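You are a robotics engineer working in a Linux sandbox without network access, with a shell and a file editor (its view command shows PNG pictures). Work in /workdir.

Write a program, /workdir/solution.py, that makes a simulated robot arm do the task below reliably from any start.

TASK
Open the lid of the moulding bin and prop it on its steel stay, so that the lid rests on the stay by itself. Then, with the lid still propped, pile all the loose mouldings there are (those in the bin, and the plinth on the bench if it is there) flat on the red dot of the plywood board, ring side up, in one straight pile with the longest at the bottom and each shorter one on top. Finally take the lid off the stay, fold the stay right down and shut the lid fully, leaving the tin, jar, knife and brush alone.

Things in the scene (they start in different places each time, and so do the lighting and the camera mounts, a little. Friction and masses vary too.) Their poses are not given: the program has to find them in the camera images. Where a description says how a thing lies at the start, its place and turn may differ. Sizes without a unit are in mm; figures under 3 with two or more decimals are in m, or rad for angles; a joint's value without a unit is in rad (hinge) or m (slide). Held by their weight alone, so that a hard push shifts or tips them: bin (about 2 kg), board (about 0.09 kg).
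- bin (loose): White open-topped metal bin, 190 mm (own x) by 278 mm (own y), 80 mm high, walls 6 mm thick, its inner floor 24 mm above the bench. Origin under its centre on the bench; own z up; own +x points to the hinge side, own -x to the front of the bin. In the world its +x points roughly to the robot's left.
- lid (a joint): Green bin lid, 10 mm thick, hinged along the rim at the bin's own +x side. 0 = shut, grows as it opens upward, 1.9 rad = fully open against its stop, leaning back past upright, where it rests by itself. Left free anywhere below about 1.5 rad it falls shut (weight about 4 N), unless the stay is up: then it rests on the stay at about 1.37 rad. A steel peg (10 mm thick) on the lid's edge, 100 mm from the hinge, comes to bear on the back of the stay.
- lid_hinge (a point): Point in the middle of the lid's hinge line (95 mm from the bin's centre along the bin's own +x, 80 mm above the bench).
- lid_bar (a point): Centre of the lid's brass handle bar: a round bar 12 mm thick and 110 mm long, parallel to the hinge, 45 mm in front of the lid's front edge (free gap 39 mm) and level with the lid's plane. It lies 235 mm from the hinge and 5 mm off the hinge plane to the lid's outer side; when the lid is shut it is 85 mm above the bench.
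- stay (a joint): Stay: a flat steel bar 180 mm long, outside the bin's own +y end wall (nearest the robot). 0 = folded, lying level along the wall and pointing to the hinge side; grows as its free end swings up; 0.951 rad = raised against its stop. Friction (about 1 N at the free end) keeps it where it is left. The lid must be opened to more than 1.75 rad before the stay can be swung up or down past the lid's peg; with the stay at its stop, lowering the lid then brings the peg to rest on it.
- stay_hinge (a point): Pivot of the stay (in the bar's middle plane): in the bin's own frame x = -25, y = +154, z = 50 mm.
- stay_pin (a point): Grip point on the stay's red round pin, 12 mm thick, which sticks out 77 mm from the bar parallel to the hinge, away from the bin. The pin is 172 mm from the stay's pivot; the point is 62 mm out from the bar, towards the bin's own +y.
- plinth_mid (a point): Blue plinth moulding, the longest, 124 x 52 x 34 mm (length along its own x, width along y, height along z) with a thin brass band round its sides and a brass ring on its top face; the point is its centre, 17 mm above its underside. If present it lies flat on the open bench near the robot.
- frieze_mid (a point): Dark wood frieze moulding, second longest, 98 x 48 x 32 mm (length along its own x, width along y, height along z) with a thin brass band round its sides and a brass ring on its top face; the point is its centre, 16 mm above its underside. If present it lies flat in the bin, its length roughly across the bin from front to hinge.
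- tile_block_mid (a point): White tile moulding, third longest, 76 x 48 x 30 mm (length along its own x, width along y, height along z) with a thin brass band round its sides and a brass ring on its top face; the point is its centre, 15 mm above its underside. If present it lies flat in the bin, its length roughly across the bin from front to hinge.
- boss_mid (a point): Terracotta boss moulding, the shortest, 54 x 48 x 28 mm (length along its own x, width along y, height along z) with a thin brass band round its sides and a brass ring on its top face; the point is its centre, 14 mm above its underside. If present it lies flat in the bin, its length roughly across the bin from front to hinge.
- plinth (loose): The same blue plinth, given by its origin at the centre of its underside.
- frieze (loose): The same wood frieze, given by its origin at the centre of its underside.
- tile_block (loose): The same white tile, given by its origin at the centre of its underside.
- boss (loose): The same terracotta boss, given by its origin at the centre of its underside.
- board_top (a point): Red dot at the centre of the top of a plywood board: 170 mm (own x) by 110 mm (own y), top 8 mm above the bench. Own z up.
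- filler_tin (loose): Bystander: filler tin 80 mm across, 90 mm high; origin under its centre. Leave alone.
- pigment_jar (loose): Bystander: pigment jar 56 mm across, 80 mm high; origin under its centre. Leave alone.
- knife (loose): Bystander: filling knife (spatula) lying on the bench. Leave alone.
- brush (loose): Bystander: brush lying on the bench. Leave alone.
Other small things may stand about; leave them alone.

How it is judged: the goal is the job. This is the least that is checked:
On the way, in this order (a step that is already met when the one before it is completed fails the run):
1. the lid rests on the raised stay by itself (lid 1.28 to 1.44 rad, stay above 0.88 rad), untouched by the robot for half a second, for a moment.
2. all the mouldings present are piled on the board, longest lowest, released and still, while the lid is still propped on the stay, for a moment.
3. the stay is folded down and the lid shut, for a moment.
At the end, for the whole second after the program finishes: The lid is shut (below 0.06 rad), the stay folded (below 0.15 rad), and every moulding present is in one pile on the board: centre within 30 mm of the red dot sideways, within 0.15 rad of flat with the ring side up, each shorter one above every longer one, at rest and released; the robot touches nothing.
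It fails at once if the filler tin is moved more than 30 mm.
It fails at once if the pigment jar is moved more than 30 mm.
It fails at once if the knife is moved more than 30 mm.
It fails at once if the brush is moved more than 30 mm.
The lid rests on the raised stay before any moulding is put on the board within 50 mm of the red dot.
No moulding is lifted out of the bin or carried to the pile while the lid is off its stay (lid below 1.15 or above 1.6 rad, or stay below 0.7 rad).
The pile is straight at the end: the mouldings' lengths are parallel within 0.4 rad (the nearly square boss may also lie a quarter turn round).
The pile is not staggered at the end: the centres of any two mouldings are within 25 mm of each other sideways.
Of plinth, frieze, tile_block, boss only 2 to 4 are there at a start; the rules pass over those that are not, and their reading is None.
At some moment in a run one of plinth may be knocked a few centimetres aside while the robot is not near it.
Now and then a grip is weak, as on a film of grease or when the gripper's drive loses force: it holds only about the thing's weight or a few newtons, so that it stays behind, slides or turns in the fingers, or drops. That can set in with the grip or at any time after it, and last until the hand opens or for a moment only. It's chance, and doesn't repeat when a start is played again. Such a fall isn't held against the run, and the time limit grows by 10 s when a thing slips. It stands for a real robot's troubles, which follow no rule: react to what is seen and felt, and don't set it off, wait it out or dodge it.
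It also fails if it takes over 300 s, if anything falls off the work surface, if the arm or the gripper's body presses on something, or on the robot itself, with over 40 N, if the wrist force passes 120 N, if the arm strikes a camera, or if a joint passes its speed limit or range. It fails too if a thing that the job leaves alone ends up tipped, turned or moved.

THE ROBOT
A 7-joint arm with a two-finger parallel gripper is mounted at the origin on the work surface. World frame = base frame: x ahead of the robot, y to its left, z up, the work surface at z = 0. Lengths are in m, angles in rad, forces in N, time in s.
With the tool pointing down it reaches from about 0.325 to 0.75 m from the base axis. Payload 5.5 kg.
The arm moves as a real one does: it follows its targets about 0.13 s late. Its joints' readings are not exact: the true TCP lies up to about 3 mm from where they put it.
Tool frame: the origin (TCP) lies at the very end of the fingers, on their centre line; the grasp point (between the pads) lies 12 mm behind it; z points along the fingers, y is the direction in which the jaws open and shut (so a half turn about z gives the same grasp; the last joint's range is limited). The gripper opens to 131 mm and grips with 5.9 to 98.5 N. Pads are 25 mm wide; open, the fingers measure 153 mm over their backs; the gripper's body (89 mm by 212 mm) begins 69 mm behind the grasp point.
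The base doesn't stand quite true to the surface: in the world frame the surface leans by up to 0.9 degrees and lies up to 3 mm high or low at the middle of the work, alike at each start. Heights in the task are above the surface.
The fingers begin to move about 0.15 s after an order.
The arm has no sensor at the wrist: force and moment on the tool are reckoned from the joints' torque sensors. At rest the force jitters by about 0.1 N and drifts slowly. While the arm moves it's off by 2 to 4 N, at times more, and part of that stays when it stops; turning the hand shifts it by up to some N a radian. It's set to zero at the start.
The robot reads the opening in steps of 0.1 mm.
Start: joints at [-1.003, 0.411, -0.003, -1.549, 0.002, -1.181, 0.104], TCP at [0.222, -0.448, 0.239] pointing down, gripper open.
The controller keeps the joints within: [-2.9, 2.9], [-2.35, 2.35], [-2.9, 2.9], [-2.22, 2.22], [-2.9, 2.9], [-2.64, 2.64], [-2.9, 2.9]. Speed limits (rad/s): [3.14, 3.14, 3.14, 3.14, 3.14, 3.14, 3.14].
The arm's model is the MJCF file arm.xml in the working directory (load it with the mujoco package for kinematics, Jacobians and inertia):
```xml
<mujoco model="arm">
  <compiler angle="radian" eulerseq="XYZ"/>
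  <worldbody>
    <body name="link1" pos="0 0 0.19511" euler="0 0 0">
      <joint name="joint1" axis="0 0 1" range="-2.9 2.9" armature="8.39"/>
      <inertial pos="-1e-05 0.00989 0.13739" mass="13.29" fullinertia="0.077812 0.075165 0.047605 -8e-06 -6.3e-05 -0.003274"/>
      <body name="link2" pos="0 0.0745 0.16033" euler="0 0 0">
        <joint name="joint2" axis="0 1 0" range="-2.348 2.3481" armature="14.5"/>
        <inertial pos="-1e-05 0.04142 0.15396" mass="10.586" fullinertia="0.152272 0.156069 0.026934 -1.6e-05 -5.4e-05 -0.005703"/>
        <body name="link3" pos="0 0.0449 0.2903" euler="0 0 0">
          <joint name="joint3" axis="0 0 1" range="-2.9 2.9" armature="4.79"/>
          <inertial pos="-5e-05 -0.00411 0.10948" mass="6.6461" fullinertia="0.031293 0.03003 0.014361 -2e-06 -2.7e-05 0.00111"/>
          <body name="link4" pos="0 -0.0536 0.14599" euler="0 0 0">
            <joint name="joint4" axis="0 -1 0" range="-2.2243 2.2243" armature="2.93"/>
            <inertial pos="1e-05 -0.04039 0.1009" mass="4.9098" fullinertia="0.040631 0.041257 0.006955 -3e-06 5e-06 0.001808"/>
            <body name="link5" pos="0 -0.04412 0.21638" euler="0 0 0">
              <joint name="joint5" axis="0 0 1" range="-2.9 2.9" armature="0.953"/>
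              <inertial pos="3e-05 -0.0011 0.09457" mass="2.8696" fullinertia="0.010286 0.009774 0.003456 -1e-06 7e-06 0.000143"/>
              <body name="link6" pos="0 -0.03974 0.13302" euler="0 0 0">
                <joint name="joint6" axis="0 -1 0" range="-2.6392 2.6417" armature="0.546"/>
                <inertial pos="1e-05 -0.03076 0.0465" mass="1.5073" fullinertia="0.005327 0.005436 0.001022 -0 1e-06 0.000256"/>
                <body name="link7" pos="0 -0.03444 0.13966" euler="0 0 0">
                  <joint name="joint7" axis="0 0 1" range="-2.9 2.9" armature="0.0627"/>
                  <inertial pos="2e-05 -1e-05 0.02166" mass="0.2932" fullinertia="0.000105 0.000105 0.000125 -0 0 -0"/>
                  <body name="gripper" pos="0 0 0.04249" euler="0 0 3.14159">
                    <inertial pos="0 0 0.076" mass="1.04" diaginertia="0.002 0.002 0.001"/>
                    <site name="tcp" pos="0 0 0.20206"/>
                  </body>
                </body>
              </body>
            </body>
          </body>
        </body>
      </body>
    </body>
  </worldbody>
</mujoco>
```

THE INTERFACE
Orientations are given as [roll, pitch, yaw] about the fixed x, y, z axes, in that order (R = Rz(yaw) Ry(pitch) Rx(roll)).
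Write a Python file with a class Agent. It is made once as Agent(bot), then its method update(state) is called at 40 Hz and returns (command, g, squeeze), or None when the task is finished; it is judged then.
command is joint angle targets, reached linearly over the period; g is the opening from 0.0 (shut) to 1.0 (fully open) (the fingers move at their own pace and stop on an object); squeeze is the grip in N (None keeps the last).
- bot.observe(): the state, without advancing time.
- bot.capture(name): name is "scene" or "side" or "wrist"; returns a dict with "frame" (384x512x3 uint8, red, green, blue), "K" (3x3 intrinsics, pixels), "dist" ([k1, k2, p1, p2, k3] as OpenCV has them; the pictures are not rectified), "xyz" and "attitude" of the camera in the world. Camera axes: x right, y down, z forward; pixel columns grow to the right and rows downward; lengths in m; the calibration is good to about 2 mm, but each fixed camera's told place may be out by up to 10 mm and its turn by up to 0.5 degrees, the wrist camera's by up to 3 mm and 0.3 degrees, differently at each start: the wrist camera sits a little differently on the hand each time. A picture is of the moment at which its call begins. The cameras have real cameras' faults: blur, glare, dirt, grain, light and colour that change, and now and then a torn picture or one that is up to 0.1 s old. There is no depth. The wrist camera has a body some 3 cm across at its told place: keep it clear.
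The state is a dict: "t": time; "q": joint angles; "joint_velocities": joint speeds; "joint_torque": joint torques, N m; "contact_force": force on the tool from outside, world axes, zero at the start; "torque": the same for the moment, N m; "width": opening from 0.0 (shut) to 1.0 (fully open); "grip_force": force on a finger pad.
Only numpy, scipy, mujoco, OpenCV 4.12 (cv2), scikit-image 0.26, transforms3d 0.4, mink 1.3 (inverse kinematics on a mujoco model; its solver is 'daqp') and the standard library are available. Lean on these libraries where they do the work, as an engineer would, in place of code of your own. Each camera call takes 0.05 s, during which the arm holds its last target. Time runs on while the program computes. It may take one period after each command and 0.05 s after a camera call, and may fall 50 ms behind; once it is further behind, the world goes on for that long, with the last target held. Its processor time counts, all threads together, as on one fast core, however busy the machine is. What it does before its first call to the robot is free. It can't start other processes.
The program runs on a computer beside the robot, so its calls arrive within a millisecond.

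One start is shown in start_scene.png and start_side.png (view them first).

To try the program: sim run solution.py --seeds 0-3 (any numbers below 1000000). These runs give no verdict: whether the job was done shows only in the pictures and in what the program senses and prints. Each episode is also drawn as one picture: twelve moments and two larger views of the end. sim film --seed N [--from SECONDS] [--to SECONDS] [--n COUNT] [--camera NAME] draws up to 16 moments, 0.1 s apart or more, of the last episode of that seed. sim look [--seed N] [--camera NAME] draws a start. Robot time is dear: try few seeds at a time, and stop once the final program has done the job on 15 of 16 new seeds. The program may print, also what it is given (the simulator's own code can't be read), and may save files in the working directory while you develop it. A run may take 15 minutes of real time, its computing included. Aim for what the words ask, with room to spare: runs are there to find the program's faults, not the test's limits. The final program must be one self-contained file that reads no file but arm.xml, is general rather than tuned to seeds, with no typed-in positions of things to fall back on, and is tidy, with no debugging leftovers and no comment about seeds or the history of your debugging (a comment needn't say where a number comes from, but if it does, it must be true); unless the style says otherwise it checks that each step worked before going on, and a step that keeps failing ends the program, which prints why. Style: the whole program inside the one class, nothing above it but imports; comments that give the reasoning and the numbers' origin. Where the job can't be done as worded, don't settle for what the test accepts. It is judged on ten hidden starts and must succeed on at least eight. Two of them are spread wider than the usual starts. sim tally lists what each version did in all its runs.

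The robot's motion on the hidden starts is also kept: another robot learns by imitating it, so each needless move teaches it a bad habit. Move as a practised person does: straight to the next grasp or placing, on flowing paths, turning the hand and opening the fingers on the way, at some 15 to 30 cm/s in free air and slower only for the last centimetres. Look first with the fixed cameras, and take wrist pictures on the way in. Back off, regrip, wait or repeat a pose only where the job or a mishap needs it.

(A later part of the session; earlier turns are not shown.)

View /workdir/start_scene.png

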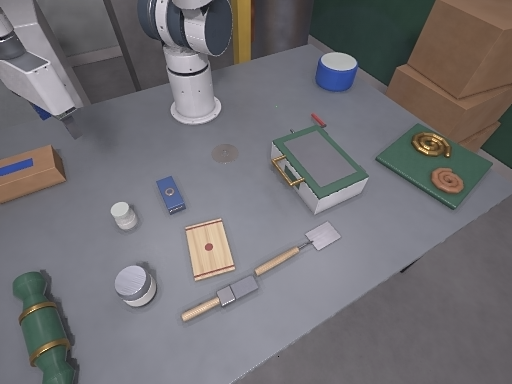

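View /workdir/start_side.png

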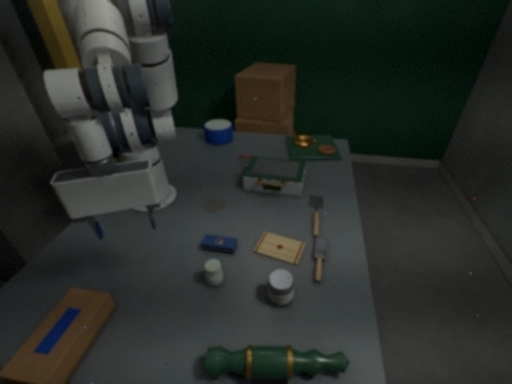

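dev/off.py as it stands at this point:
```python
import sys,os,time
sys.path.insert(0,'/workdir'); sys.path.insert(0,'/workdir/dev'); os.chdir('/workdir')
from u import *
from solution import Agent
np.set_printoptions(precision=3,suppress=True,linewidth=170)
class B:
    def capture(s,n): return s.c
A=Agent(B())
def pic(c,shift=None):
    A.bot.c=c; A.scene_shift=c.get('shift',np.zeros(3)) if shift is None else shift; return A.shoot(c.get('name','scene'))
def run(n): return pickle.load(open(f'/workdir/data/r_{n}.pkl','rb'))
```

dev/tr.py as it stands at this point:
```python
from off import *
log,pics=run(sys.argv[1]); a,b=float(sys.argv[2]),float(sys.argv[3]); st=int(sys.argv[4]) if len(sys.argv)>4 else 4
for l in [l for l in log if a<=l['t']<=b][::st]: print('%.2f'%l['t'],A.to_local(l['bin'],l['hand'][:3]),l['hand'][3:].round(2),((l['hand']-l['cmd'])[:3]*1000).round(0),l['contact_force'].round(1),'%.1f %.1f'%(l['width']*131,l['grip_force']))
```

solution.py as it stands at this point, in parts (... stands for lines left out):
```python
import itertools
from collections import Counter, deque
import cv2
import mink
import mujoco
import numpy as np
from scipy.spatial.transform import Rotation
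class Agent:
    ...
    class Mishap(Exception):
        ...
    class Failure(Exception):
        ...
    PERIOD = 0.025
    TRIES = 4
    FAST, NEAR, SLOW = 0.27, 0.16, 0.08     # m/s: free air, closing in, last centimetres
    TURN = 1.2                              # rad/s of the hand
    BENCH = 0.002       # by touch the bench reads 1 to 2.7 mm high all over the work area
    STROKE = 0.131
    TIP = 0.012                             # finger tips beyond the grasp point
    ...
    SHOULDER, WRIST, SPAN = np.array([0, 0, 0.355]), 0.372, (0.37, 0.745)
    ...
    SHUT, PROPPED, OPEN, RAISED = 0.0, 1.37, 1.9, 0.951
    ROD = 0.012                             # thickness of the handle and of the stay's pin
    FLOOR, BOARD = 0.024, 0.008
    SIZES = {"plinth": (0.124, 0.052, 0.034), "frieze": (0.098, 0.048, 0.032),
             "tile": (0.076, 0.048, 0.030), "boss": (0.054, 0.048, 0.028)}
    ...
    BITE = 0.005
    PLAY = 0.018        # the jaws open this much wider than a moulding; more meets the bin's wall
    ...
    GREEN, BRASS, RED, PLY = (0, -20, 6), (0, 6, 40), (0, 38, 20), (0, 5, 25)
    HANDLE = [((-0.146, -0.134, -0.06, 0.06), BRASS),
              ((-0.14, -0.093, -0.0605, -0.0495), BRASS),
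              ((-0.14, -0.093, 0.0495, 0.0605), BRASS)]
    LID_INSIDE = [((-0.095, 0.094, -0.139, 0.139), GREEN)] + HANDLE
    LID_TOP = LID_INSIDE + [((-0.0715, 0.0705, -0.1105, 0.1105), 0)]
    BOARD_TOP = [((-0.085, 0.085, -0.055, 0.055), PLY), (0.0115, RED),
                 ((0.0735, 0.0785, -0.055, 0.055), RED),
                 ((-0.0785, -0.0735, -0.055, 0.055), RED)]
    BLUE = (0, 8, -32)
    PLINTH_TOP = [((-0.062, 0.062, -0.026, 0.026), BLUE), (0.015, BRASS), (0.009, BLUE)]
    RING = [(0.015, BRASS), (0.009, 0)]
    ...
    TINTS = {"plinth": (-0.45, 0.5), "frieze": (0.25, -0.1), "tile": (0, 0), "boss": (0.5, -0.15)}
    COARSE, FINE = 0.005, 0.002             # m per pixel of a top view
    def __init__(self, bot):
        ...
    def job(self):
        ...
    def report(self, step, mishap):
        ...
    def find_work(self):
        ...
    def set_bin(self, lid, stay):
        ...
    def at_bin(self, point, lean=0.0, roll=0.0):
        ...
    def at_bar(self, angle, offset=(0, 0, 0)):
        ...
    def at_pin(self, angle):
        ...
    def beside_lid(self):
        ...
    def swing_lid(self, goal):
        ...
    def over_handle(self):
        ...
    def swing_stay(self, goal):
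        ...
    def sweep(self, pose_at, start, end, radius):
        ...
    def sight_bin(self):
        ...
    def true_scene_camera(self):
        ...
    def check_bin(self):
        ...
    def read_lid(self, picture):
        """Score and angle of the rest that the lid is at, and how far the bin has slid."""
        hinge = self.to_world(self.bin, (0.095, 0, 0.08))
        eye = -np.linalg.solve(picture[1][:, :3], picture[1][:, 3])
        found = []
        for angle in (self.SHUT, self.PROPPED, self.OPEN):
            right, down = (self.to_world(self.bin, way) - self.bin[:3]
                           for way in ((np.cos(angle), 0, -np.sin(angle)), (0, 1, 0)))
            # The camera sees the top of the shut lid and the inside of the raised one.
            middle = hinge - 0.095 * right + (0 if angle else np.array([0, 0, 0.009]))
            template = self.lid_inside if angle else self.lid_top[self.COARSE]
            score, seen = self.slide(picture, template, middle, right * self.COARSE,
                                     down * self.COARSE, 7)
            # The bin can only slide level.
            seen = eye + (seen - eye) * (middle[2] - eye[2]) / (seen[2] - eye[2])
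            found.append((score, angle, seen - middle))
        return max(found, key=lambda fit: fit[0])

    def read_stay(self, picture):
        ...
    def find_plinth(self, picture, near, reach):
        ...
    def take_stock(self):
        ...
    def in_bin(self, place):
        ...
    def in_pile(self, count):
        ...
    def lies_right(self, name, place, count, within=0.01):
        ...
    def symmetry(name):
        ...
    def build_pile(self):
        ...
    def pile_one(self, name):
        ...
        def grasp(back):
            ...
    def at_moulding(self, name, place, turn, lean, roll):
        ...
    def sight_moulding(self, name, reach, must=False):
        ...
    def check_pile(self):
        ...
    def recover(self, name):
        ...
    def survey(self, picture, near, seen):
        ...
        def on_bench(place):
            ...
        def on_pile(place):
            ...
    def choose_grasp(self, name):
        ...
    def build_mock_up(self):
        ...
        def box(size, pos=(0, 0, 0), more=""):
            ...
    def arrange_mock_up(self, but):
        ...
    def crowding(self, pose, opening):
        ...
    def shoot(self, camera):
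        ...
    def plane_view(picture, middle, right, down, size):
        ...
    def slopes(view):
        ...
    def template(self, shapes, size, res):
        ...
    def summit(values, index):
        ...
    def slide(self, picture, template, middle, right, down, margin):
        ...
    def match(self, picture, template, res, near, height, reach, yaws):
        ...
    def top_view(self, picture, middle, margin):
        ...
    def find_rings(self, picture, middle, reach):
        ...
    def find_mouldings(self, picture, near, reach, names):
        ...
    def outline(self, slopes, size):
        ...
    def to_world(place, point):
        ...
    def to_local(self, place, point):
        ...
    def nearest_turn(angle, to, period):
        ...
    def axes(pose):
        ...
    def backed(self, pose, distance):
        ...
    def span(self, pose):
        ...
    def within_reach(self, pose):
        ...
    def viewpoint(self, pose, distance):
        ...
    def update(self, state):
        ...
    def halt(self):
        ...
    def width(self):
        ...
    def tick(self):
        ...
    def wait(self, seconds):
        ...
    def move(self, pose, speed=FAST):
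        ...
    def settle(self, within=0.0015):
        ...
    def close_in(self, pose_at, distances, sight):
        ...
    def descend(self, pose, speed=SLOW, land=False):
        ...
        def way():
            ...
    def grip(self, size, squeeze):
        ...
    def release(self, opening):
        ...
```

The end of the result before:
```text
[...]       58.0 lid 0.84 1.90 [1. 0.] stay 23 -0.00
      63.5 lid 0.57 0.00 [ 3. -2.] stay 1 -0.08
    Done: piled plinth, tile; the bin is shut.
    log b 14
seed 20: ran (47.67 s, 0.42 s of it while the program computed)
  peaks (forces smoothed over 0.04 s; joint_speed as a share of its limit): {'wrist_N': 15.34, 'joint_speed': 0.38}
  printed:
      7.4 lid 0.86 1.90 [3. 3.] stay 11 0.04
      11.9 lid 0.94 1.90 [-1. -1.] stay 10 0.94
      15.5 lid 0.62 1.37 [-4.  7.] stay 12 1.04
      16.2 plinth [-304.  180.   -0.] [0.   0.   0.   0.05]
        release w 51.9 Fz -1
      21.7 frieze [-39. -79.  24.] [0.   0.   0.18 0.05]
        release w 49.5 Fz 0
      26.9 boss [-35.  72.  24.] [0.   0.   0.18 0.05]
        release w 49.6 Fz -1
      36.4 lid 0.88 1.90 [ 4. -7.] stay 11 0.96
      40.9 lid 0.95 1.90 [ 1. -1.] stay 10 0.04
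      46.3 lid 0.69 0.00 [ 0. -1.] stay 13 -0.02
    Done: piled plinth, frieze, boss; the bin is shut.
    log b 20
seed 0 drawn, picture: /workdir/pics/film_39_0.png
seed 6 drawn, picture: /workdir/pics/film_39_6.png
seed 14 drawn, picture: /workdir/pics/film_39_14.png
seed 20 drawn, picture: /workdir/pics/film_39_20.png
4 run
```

```bash
cd /workdir; cat > dev/t4.py <<'E'
from off import *
def draw(c,b,ths,k=2):
    cc=dict(c); cc['xyz']=np.array(c['xyz'])+(c['shift'] if c['name']=='scene' else 0)
    im=cv2.resize(c['frame'],None,fx=k,fy=k,interpolation=cv2.INTER_CUBIC)
    def pl(P,col): cv2.polylines(im,[((proj(cc,[A.to_world(b,p) for p in P])+.5)*k*16-8).astype('i4')],True,col,1,cv2.LINE_AA,4)
    pl([(.095,.139,.08),(.095,-.139,.08),(-.095,-.139,.08),(-.095,.139,.08)],(255,0,0))
    for th,col in ths:
        f=lambda r,y:(.095-r*np.cos(th),y,.08+r*np.sin(th))
        pl([f(0,.139),f(.19,.139),f(.19,.055),f(.235,.055),f(.235,-.055),f(.19,-.055),f(.19,-.139),f(0,-.139)],col)
    return im
if __name__=='__main__':
  ims=[]
  for n in sys.argv[1:]:
    log,pics=run(n)
    c=[p for p in pics if p['who']=='take_stock'][0]; s=[p for p in pics if p['who']=='check_bin'][2]
    ims.append(draw(c,c['bin'],[(1.37,(255,255,0))])[:600,100:900])
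    ims.append(draw(s,s['bin'],[(1.37,(255,255,0))],4)[200:1000,900:1700][100:700])
  save('z',mont(ims,2))
E
python dev/t4.py b_0 b_6 b_20; sim film --seed 14 --from 20 --to 44 --n 16
```

View /workdir/pics/z.png

```text
picture: /workdir/pics/part_0_14.png
```

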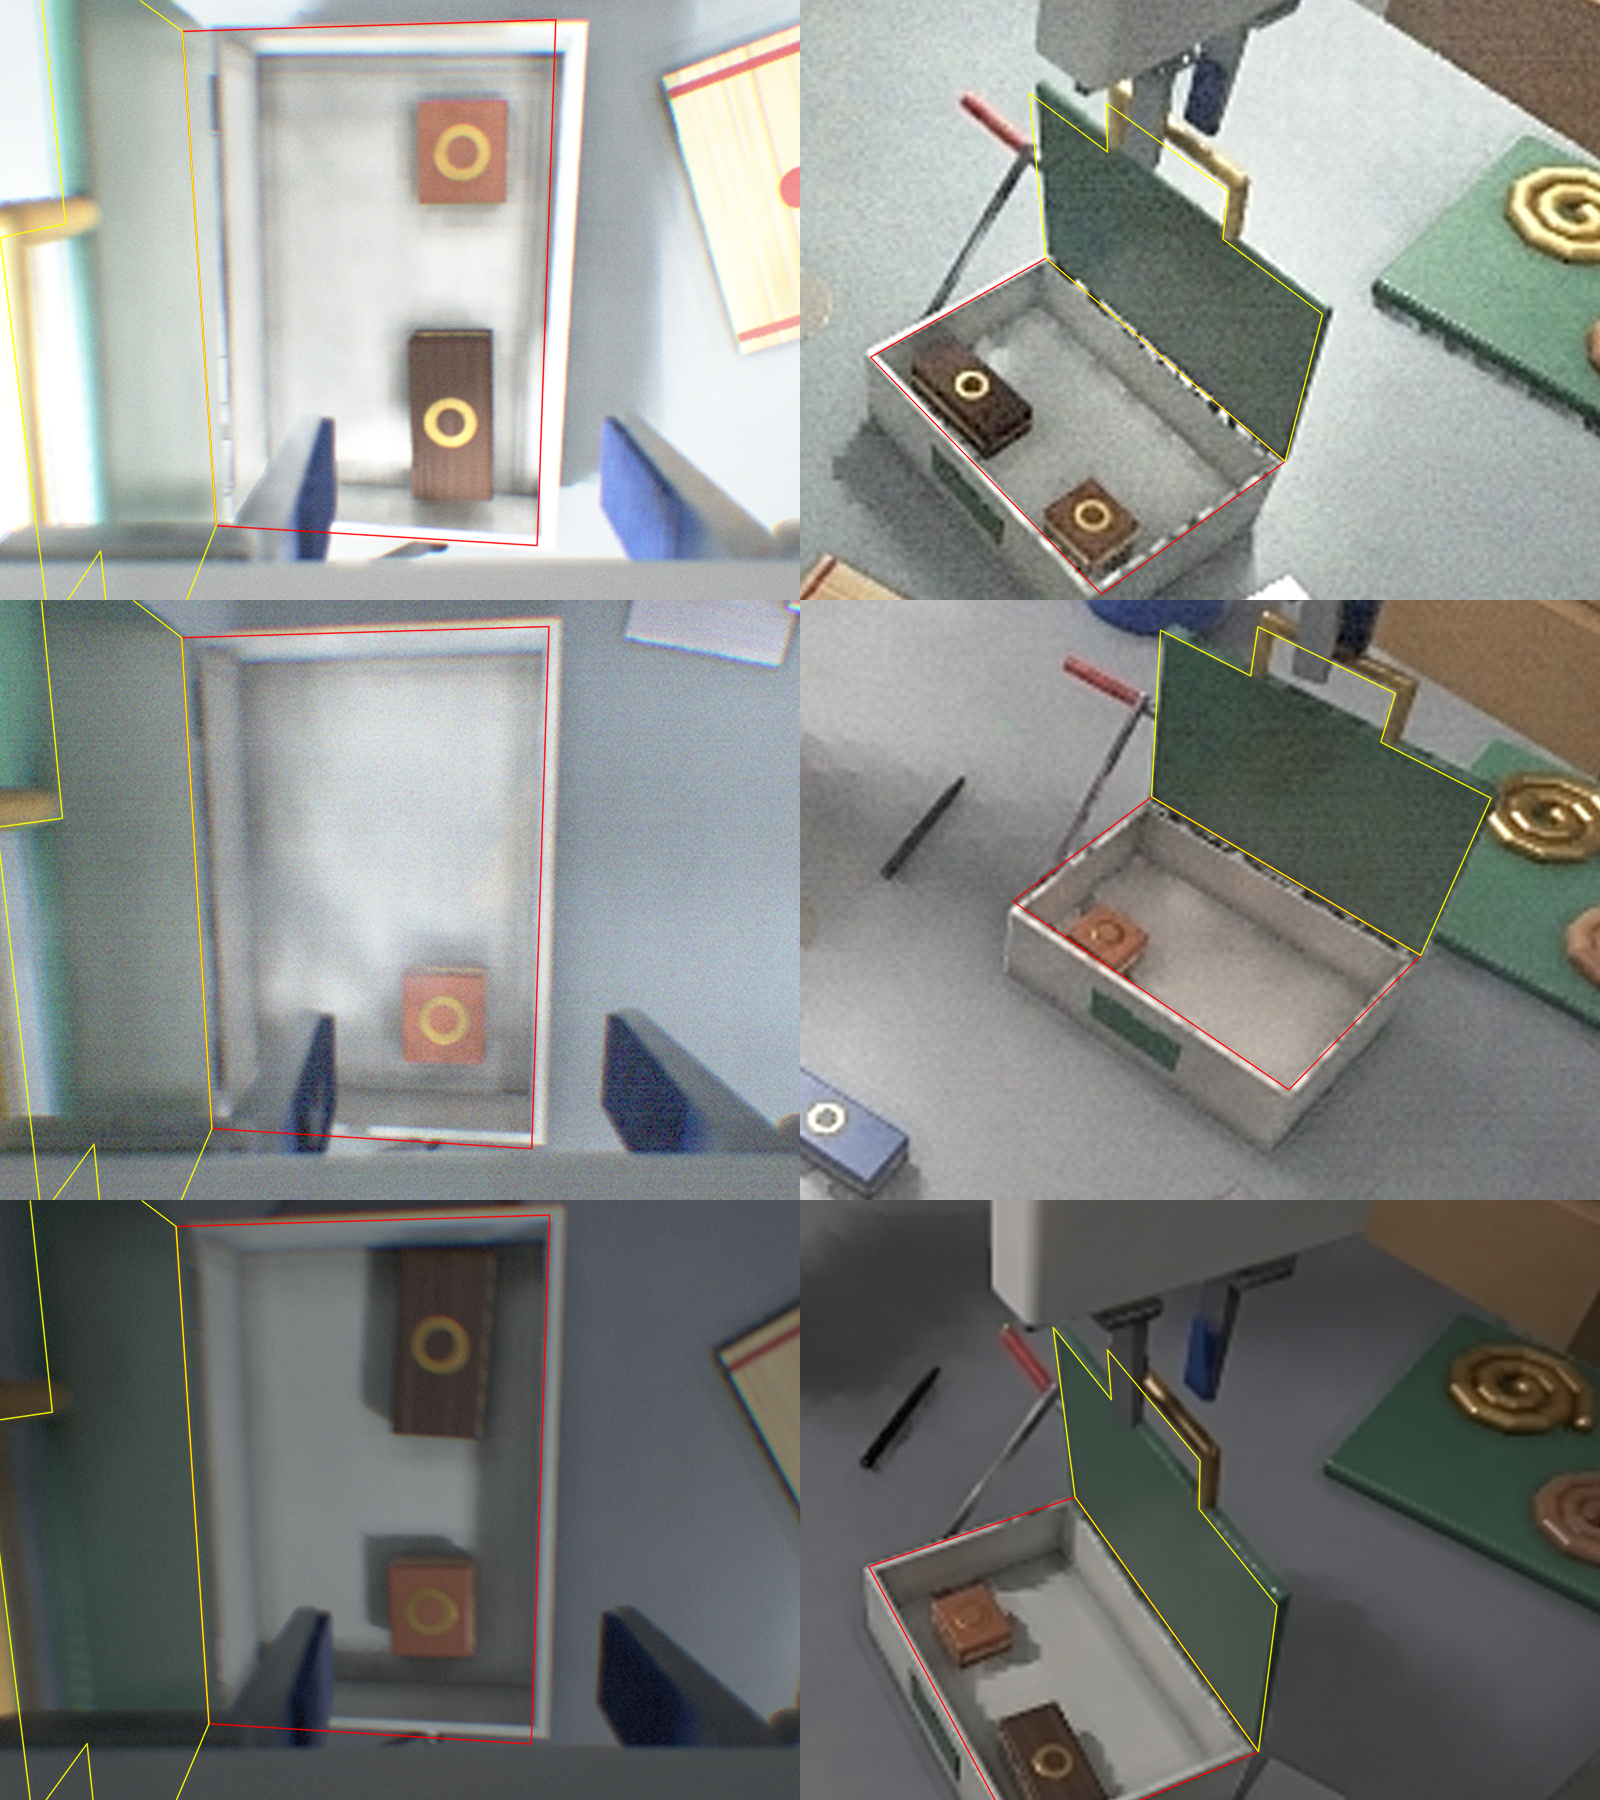

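View /workdir/pics/part_0_14.png

```bash
cd /workdir; python dev/tr.py b_14 32.5 34 2; echo; python dev/tr.py b_14 36.5 38 2;  cat > dev/pv.py <<'E'
from off import *
log,pics=run(sys.argv[1]); a,b=float(sys.argv[2]),float(sys.argv[3])
ims=[]
for p in pics:
    if a<=p['t']<=b and (len(sys.argv)<5 or p['name']==sys.argv[4]):
        im=p['frame'].copy(); cv2.putText(im,'%.1f %s'%(p['t'],p['who']),(5,378),0,.6,(255,255,0),2); ims.append(im)
save('z',mont(ims,4))
E
python dev/pv.py b_14 20 44
```

View /workdir/pics/z.png

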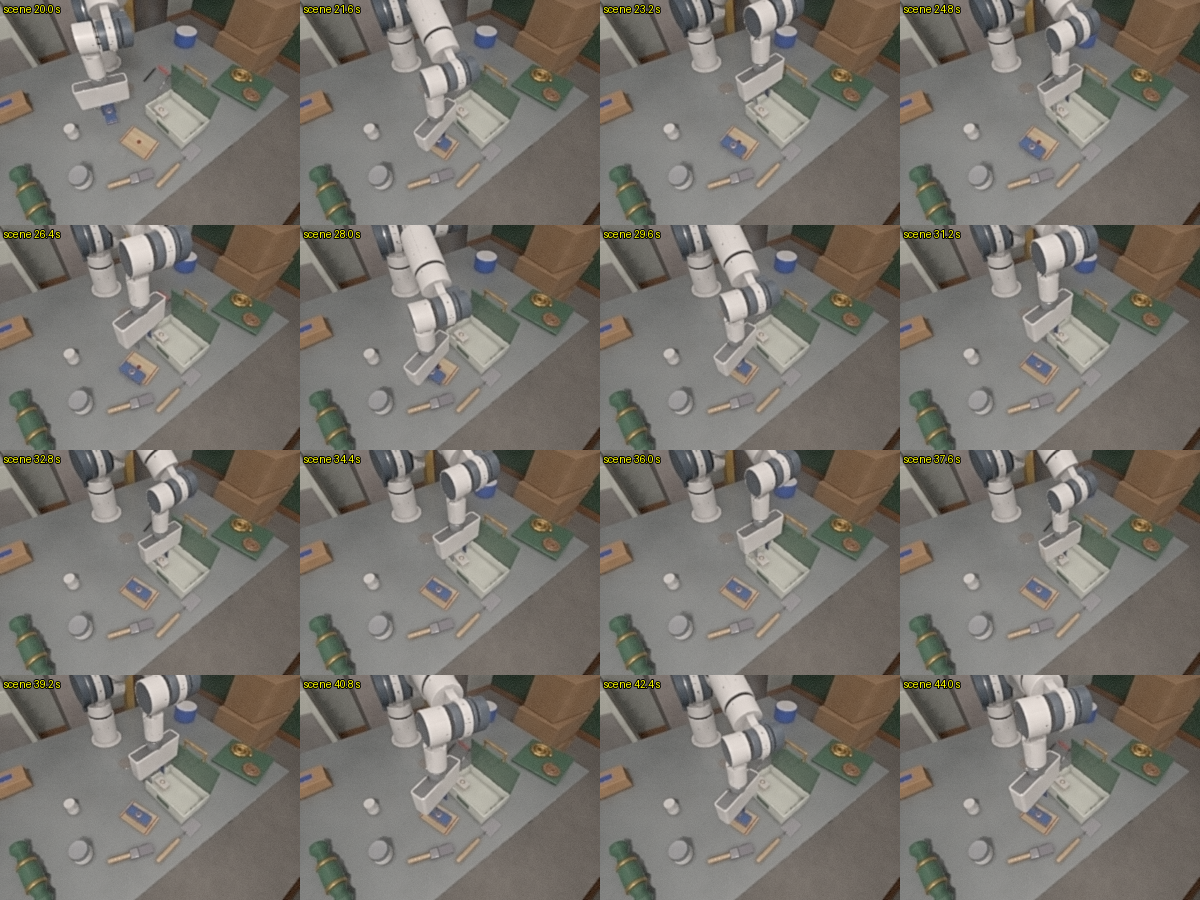

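```text
32.50 [-0.048  0.077  0.067] [0.02 0.   0.1 ] [-0. -1.  5.] [-0.6  1.8 -1.1] 65.9 0.0
32.55 [-0.048  0.076  0.066] [ 0.02 -0.    0.1 ] [ 0. -1.  5.] [-1.   0.8 -1.3] 65.9 0.0
32.60 [-0.048  0.076  0.065] [ 0.02 -0.    0.1 ] [ 0. -1.  5.] [-0.9  1.6 -0.3] 65.9 0.0
32.65 [-0.048  0.076  0.063] [ 0.02 -0.    0.1 ] [ 1. -1.  5.] [-0.5  1.1 -0. ] 65.9 0.0
32.70 [-0.048  0.076  0.062] [ 0.02 -0.    0.1 ] [ 0. -1.  5.] [ 1.1  0.3 -0.3] 65.9 0.0
32.75 [-0.048  0.076  0.06 ] [ 0.02 -0.    0.1 ] [ 0. -1.  5.] [ 0.7  0.9 -0.2] 65.9 0.0
32.80 [-0.047  0.076  0.058] [ 0.02 -0.    0.1 ] [ 0. -1.  5.] [ 0.7  0.  -1.8] 65.9 0.0
32.85 [-0.047  0.076  0.057] [ 0.02 -0.    0.1 ] [ 0. -1.  4.] [-0.2 -0.3 -1.1] 65.9 0.0
32.90 [-0.047  0.076  0.055] [ 0.02 -0.    0.1 ] [ 0. -1.  4.] [ 0.4  0.1 -0.1] 65.9 0.0
32.95 [-0.047  0.076  0.054] [ 0.02 -0.    0.1 ] [ 0. -1.  4.] [ 0.7 -0.4 -0.4] 65.9 0.0
33.00 [-0.047  0.077  0.052] [ 0.02 -0.    0.1 ] [ 0. -1.  3.] [ 1.1  0.7 -0.7] 65.9 0.0
33.10 [-0.047  0.077  0.05 ] [0.02 0.   0.1 ] [-0. -1.  1.] [ 0.9 -0.1 -1.7] 65.9 0.0
33.15 [-0.047  0.077  0.05 ] [0.02 0.   0.1 ] [-0. -1.  1.] [ 0.6  0.2 -1.7] 65.9 0.0
33.20 [-0.047  0.077  0.05 ] [0.02 0.   0.1 ] [-0. -1.  1.] [ 0.8  0.5 -1.7] 65.9 0.0
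33.25 [-0.047  0.077  0.049] [ 0.02 -0.    0.1 ] [ 0. -1.  0.] [ 0.8  0.8 -2. ] 60.9 0.0
33.30 [-0.046  0.077  0.049] [ 0.02 -0.    0.1 ] [ 0. -1.  0.] [ 0.8  0.8 -1.9] 51.4 0.0
33.35 [-0.046  0.076  0.049] [ 0.02 -0.    0.1 ] [ 0. -1.  0.] [ 0.8  0.8 -2.1] 48.7 24.6
33.40 [-0.046  0.076  0.049] [ 0.02 -0.    0.1 ] [ 0. -1.  0.] [ 0.6  0.7 -1.9] 48.7 24.6
33.45 [-0.046  0.076  0.049] [ 0.02 -0.    0.1 ] [ 0. -1. -0.] [ 0.8  0.6 -1.9] 48.7 24.6
33.50 [-0.047  0.076  0.049] [ 0.02 -0.    0.1 ] [ 0. -1. -2.] [ 0.9  0.9 -0.2] 47.8 21.2
33.55 [-0.046  0.076  0.049] [ 0.02 -0.    0.1 ] [ 0.  0. -6.] [-0.  -0.5 -0.3] 47.8 18.4
33.60 [-0.046  0.076  0.049] [ 0.02 -0.    0.1 ] [  0.   1. -12.] [ 0.3 -0.4 -1.9] 47.8 18.1
33.65 [-0.046  0.077  0.049] [0.02 0.   0.1 ] [ -1.   2. -20.] [ 2.7  0.1 -2.4] 47.8 18.0
33.70 [-0.045  0.081  0.051] [0.02 0.01 0.1 ] [ -5.   3. -29.] [ 1.3  1.3 -4.6] 47.8 18.0
33.75 [-0.045  0.083  0.056] [0.02 0.02 0.1 ] [ -7.   5. -35.] [-1.3  1.2 -5.3] 47.8 18.0
33.80 [-0.044  0.082  0.066] [0.02 0.01 0.1 ] [ -7.   7. -36.] [-2.   0.1 -3.8] 46.3 15.9
33.85 [-0.045  0.08   0.078] [0.03 0.01 0.1 ] [ -6.  11. -34.] [ 0.8  1.5 -1.1] 22.9 0.0
33.90 [-0.046  0.079  0.089] [0.03 0.01 0.1 ] [ -6.  15. -29.] [-1.1  1.3 -1.5] 8.1 0.0
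33.95 [-0.048  0.078  0.1  ] [0.03 0.   0.1 ] [ -7.  19. -22.] [-2.4  1.6 -0.3] 2.8 0.0
34.00 [-0.052  0.076  0.11 ] [0.04 0.   0.1 ] [ -7.  20. -15.] [0.2 1.8 1.1] 3.3 0.0

36.52 [-0.04   0.084  0.065] [ 0.  -0.   0.1] [ 1. -0.  5.] [ 0.5  0.6 -1.3] 65.9 0.0
36.57 [-0.039  0.083  0.064] [ 0.  -0.   0.1] [ 1. -0.  5.] [ 0.4  0.4 -0.9] 65.9 0.0
36.62 [-0.039  0.083  0.062] [ 0.  -0.   0.1] [ 1. -0.  5.] [ 0.1 -0.5 -0.3] 65.9 0.0
36.67 [-0.039  0.084  0.061] [ 0.  -0.   0.1] [ 0. -0.  5.] [ 0.7  0.1 -1.4] 65.9 0.0
36.72 [-0.039  0.084  0.059] [ 0.  -0.   0.1] [ 0. -0.  5.] [ 1.9  0.  -0.4] 65.9 0.0
36.77 [-0.039  0.084  0.057] [ 0.  -0.   0.1] [ 0. -0.  4.] [ 0.7  0.2 -0.7] 65.9 0.0
36.82 [-0.039  0.084  0.056] [ 0.  -0.   0.1] [ 0. -0.  4.] [ 0.1  1.6 -0.1] 65.9 0.0
36.87 [-0.038  0.084  0.054] [ 0.  -0.   0.1] [ 0. -0.  4.] [-0.   1.8 -0.4] 65.9 0.0
36.92 [-0.038  0.084  0.053] [ 0.  -0.   0.1] [ 0. -0.  3.] [0.6 1.7 0.2] 65.9 0.0
37.02 [-0.038  0.084  0.051] [0.  0.  0.1] [-0.  0.  1.] [1.7 1.8 0. ] 65.9 0.0
37.07 [-0.038  0.084  0.05 ] [0.  0.  0.1] [-0.  0.  1.] [1.5 0.7 0.2] 65.9 0.0
37.12 [-0.038  0.084  0.05 ] [0.  0.  0.1] [0. 0. 1.] [ 1.4  0.3 -0.1] 65.9 0.0
37.17 [-0.038  0.084  0.049] [ 0.  -0.   0.1] [0. 0. 0.] [1.6 0.3 0.5] 60.9 0.0
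37.22 [-0.038  0.084  0.049] [ 0.  -0.   0.1] [0. 0. 0.] [1.5 0.6 0.4] 51.4 0.0
37.27 [-0.038  0.084  0.049] [ 0.  -0.   0.1] [0. 0. 0.] [1.1 0.5 1.3] 48.7 24.7
37.32 [-0.038  0.084  0.049] [ 0.  -0.   0.1] [0. 0. 0.] [1.1 0.4 1.6] 48.7 24.8
37.37 [-0.038  0.084  0.049] [ 0.  -0.   0.1] [ 0.  0. -1.] [1.  0.5 1.5] 48.7 24.8
37.42 [-0.038  0.084  0.049] [ 0.  -0.   0.1] [ 0.  0. -2.] [ 0.8 -2.1  1.4] 47.8 25.6
37.47 [-0.038  0.084  0.049] [ 0.  -0.   0.1] [ 0.  1. -6.] [ 1.9  0.5 -1.6] 47.8 25.0
37.52 [-0.038  0.084  0.049] [0.  0.  0.1] [ -0.   2. -12.] [ 0.4  0.5 -2.3] 47.8 25.0
37.57 [-0.038  0.085  0.049] [0.  0.  0.1] [ -1.   2. -21.] [ 2.4 -0.5 -3.6] 47.8 25.0
37.62 [-0.038  0.089  0.051] [0.   0.01 0.1 ] [ -5.   3. -29.] [-1.   0.5 -7.6] 47.8 25.0
37.67 [-0.037  0.091  0.056] [0.   0.02 0.1 ] [ -7.   5. -35.] [-1.2  1.3 -6.8] 47.8 25.0
37.72 [-0.037  0.09   0.066] [0.01 0.01 0.1 ] [ -7.   7. -36.] [ 0.5  1.3 -5.2] 47.8 25.0
37.77 [-0.037  0.088  0.077] [0.01 0.01 0.1 ] [ -6.  11. -34.] [ 1.3  1.9 -5.5] 47.5 25.0
37.82 [-0.038  0.087  0.089] [0.01 0.01 0.1 ] [ -7.  16. -29.] [ 0.3 -1.7 -0.7] 37.6 0.0
37.87 [-0.041  0.086  0.1  ] [0.01 0.   0.1 ] [ -8.  21. -22.] [ 0.1  1.5 -0.4] 15.4 0.0
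37.92 [-0.044  0.084  0.11 ] [0.02 0.   0.1 ] [-10.  27. -14.] [-0.5  2.3 -0.3] 5.4 0.0
37.97 [-0.05   0.081  0.117] [0.03 0.   0.1 ] [-10.  29.  -8.] [0.8 3.  0.5] 1.9 0.0
```

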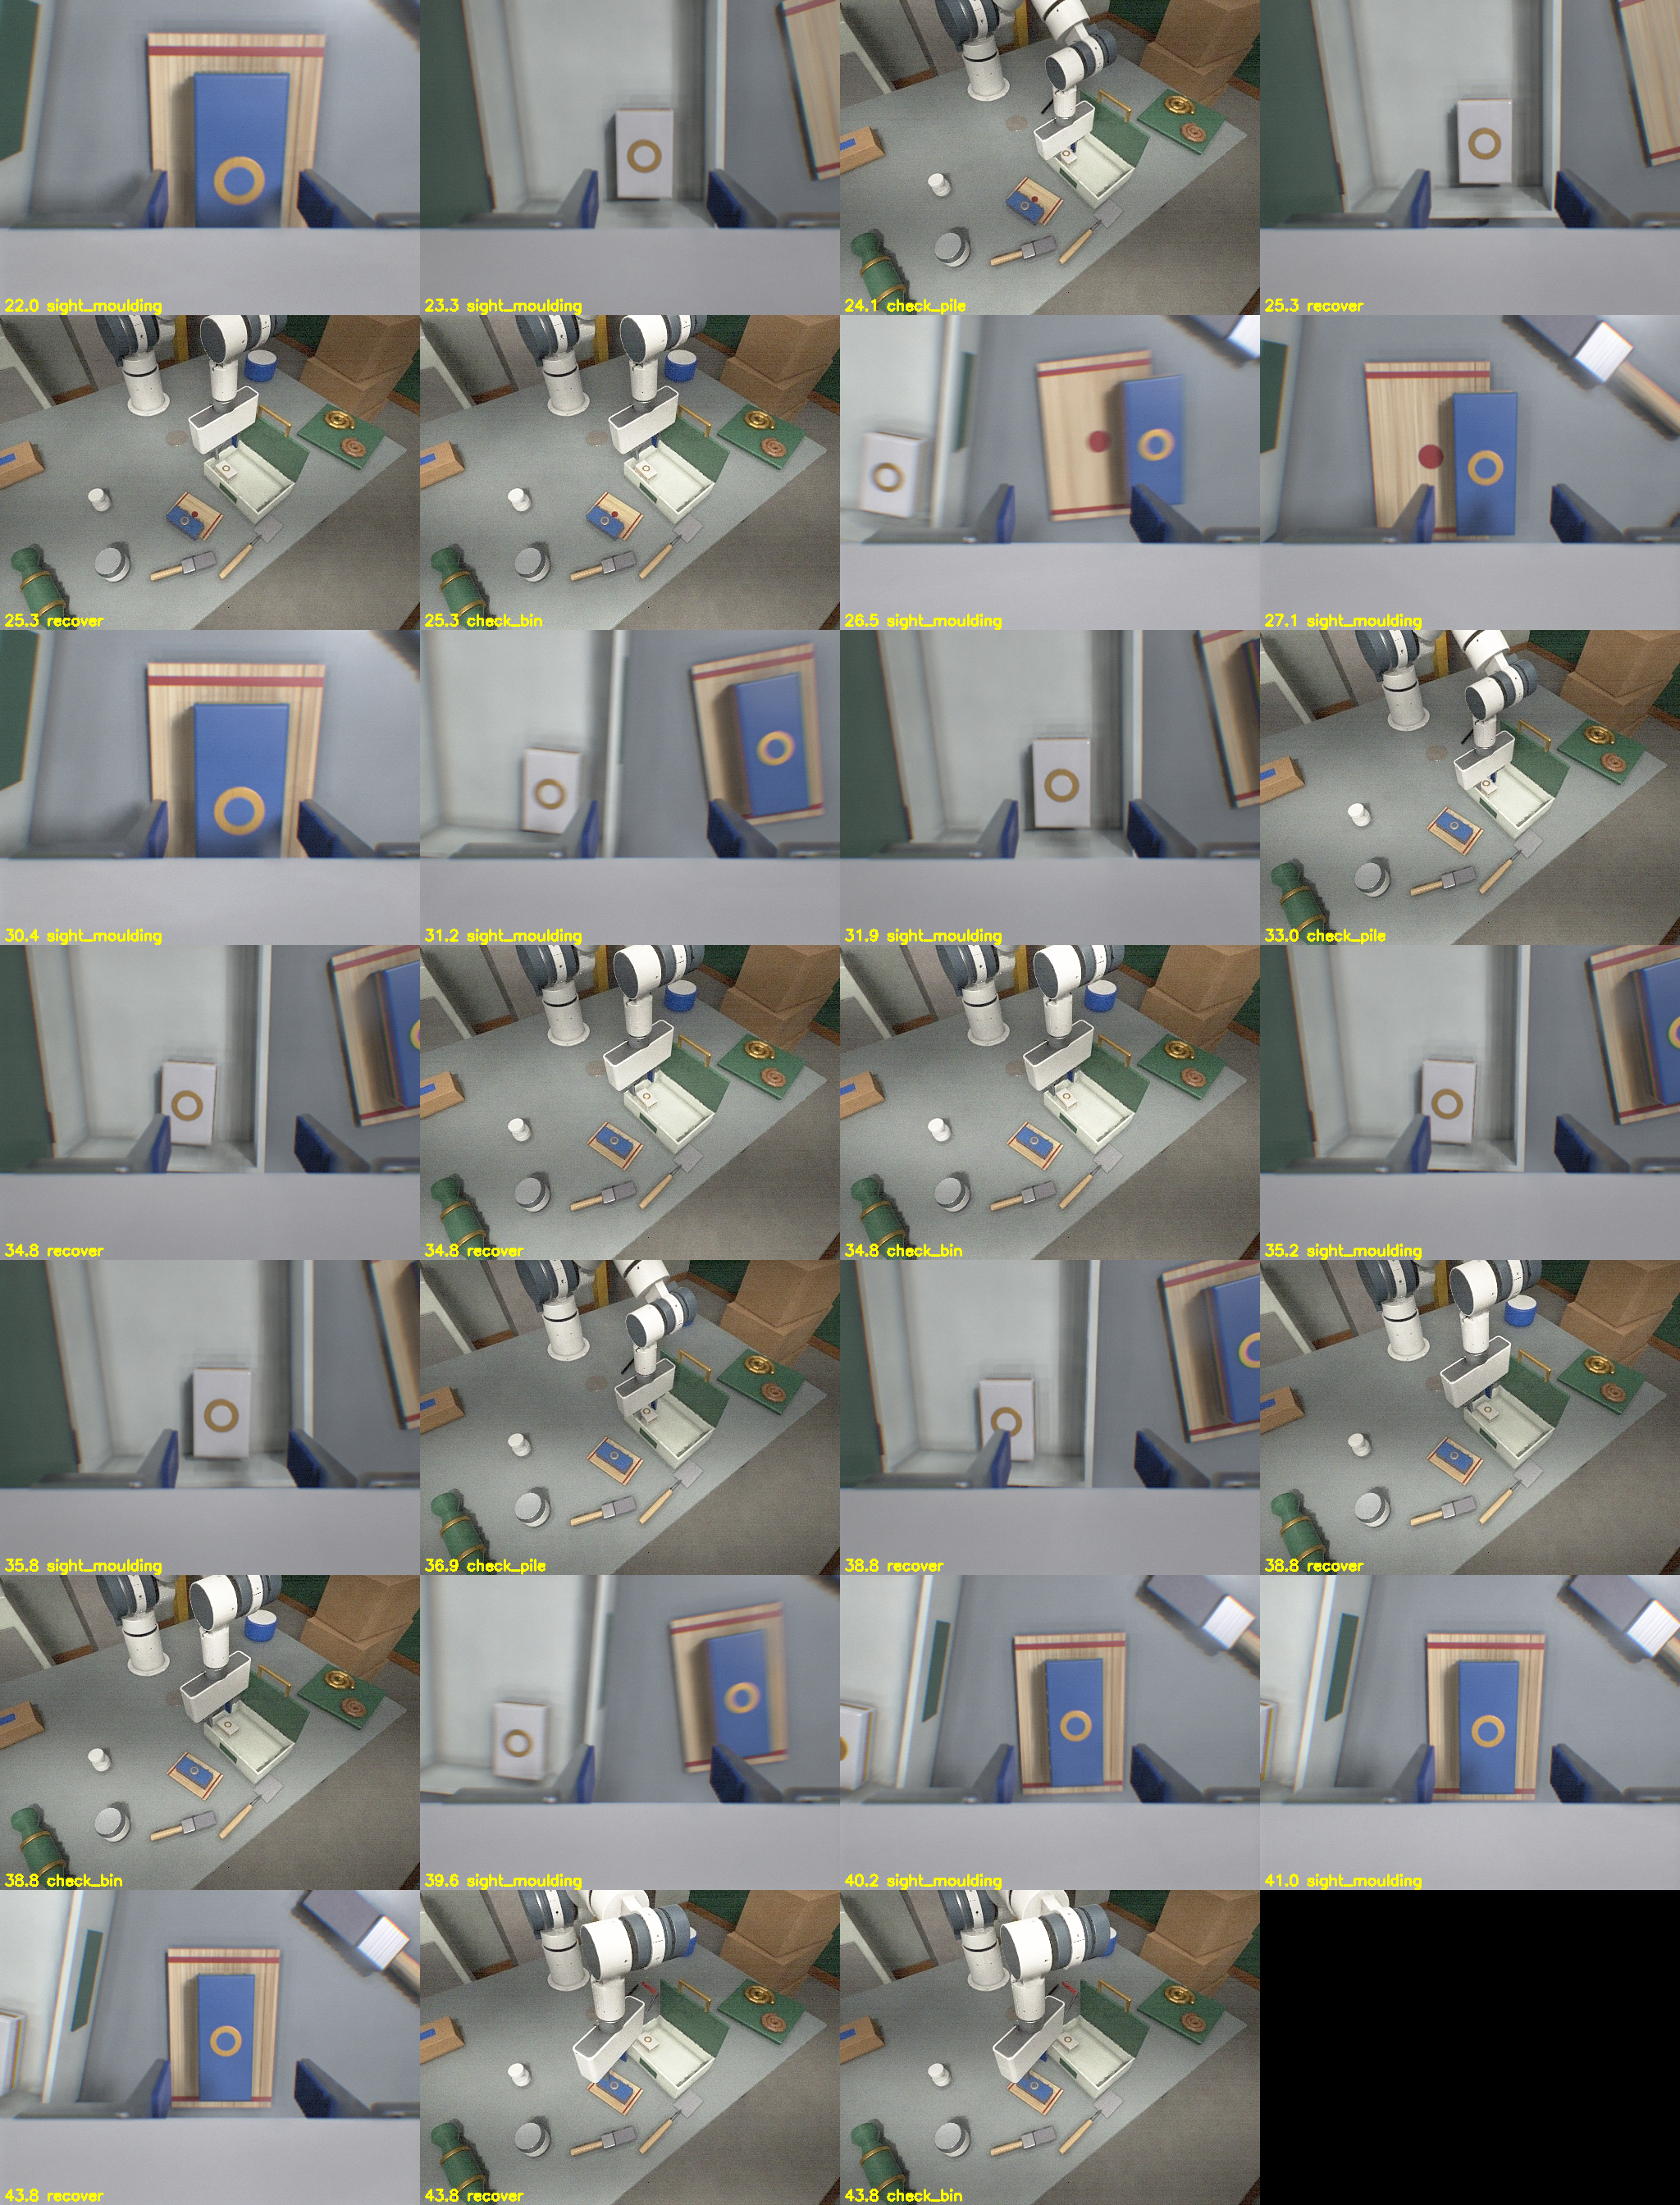

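```bash
cd /workdir; python - <<'E'
s=open('solution.py').read()
x='''            # The camera sees the top of the shut lid and the inside of the raised one.
            middle = hinge - 0.095 * right + (0 if angle else np.array([0, 0, 0.009]))
'''
assert x in s
s=s.replace(x,'''            # The camera sees the top of the shut lid and the inside of the raised one,
            # whose outline takes in its thickness.
            middle = hinge - 0.095 * right + np.cross(right, down) * (self.HH if angle else 0.009)
''')
open('solution.py','w').write(s)
E
cat > dev/t5.py <<'E'
from off import *
for n in ['b_0','b_6','b_14','b_20']:
    log,pics=run(n); C=[p for p in pics if p['who']=='check_bin']; b0=C[0]['bin']; A.bin=b0
    c=[p for p in pics if p['who']=='take_stock'][0]; p=pic(c)
    ex=A.to_world(b0,(.0005,0,0))-b0[:3]; ey=A.to_world(b0,(0,.0005,0))-b0[:3]
    v=A.plane_view(p,A.to_world(b0,(-.095,0,.08)),ex,ey,(81,300))[...,0].mean(0); g=np.gradient(v)
    v2=A.plane_view(p,A.to_world(b0,(0,-.139,.08)),ey,ex,(81,200))[...,0].mean(0); g2=np.gradient(v2)
    print(n,'wrist rim x',(g.argmax()-40)/2,(g.argmin()-52)/2,'y',(g2.argmax()-40)/2,(g2.argmin()-52)/2)
    for h in [0,.005,.008,.011]:
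        A.HH=h; o=[]
        for c in C[:3]+C[-3:]:
            r=A.read_lid(pic(c)); o.append('%.2f %s'%(r[0],(1000*A.to_local(b0,b0[:3]+r[2])[:2]).round()))
        print('  ',h,*o)
E
python dev/t5.py
cat > dev/sp.py <<'E'
from off import *
log,pics=run(sys.argv[1]); t=np.array([l['t'] for l in log]); h=np.array([l['hand'] for l in log]); f=np.array([l['contact_force'] for l in log])
v=np.linalg.norm(np.diff(h[:,:3],axis=0),axis=1)/np.diff(t)
im=np.full((1000,2000,3),255,'u1')
for r in range(3):
    y0=r*330+310; X=lambda t:(t-20*r)*100
    for k in range(4): cv2.line(im,(0,y0-k*90),(2000,y0-k*90),(220,220,220))
    for k in range(20): cv2.putText(im,str(k+20*r),(k*100,y0+15),0,.4,(0,0,0))
    for p in pics: cv2.line(im,(int(X(p['t'])),y0),(int(X(p['t'])),y0-300),(0,200,0))
    for y,c in [(v*900,(0,0,255)),(h[1:,2]*800,(200,0,0)),(np.array([l['width'] for l in log[1:]])*200,(150,150,150))]:
        cv2.polylines(im,[np.c_[X(t[1:]),y0-y].astype('i4')],False,c,1,cv2.LINE_AA)
save('z',im); print('path',np.sum(v*np.diff(t)),'dt',np.unique(np.diff(t).round(3),return_counts=True))
E
python dev/sp.py b_20
```

View /workdir/pics/z.png

```text
b_0 wrist rim x 4.5 8.5 y 2.0 9.0
   0 0.69 [6. 0.] 0.73 [ 7. -2.] 0.60 [16.  1.] 0.67 [20. -0.] 0.69 [19. -4.] 0.47 [20. -7.]
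   0.005 0.69 [4. 2.] 0.71 [ 5. -0.] 0.59 [11.  1.] 0.67 [18.  1.] 0.69 [16. -3.] 0.47 [20. -7.]
   0.008 0.68 [2. 2.] 0.71 [3. 1.] 0.58 [8. 1.] 0.68 [16.  2.] 0.71 [14. -3.] 0.47 [20. -7.]
   0.011 0.68 [0. 3.] 0.73 [1. 1.] 0.59 [6. 1.] 0.68 [14.  3.] 0.71 [13. -2.] 0.47 [20. -7.]
b_6 wrist rim x 2.5 4.5 y 2.5 10.5
   0 0.56 [8. 2.] 0.66 [9. 5.] 0.52 [15.  3.] 0.58 [7. 6.] 0.67 [7. 2.] 0.57 [5. 0.]
   0.005 0.57 [6. 3.] 0.67 [7. 6.] 0.50 [10.  4.] 0.59 [5. 7.] 0.67 [5. 3.] 0.57 [5. 0.]
   0.008 0.57 [5. 4.] 0.67 [6. 7.] 0.49 [7. 5.] 0.58 [4. 8.] 0.65 [4. 4.] 0.57 [5. 0.]
   0.011 0.57 [4. 5.] 0.66 [5. 8.] 0.49 [4. 4.] 0.59 [2. 9.] 0.65 [3. 5.] 0.57 [5. 0.]
b_14 wrist rim x -4.0 -1.5 y 2.0 3.0
   0 0.79 [ 6. -1.] 0.84 [4. 2.] 0.71 [7. 4.] 0.80 [9. 4.] 0.81 [9. 3.] 0.58 [9. 1.]
   0.005 0.80 [3. 1.] 0.85 [1. 3.] 0.70 [3. 3.] 0.82 [7. 4.] 0.84 [7. 3.] 0.58 [9. 1.]
   0.008 0.82 [1. 1.] 0.86 [0. 4.] 0.68 [-0.  4.] 0.82 [6. 6.] 0.83 [6. 4.] 0.58 [9. 1.]
   0.011 0.81 [-0.  1.] 0.86 [-1.  5.] 0.67 [-3.  3.] 0.83 [5. 6.] 0.83 [5. 6.] 0.58 [9. 1.]
b_20 wrist rim x 0.5 2.5 y 1.0 10.0
   0 0.86 [ 4. -2.] 0.93 [ 1. -2.] 0.63 [8. 4.] 0.86 [ 2. -1.] 0.93 [ 3. -2.] 0.68 [ 1. -3.]
   0.005 0.87 [ 0. -1.] 0.95 [-1. -0.] 0.61 [4. 4.] 0.88 [-1. -0.] 0.95 [-0. -1.] 0.68 [ 1. -3.]
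   0.008 0.87 [-1. -0.] 0.91 [-2.  1.] 0.59 [2. 5.] 0.86 [-3.  1.] 0.93 [-2.  0.] 0.68 [ 1. -3.]
   0.011 0.84 [-3.  1.] 0.94 [-5.  1.] 0.56 [-1.  5.] 0.88 [-5.  2.] 0.93 [-4.  1.] 0.68 [ 1. -3.]
path 6.898314457553015 dt (array([0.025, 0.075, 0.492]), array([1782,   17,    1]))
```

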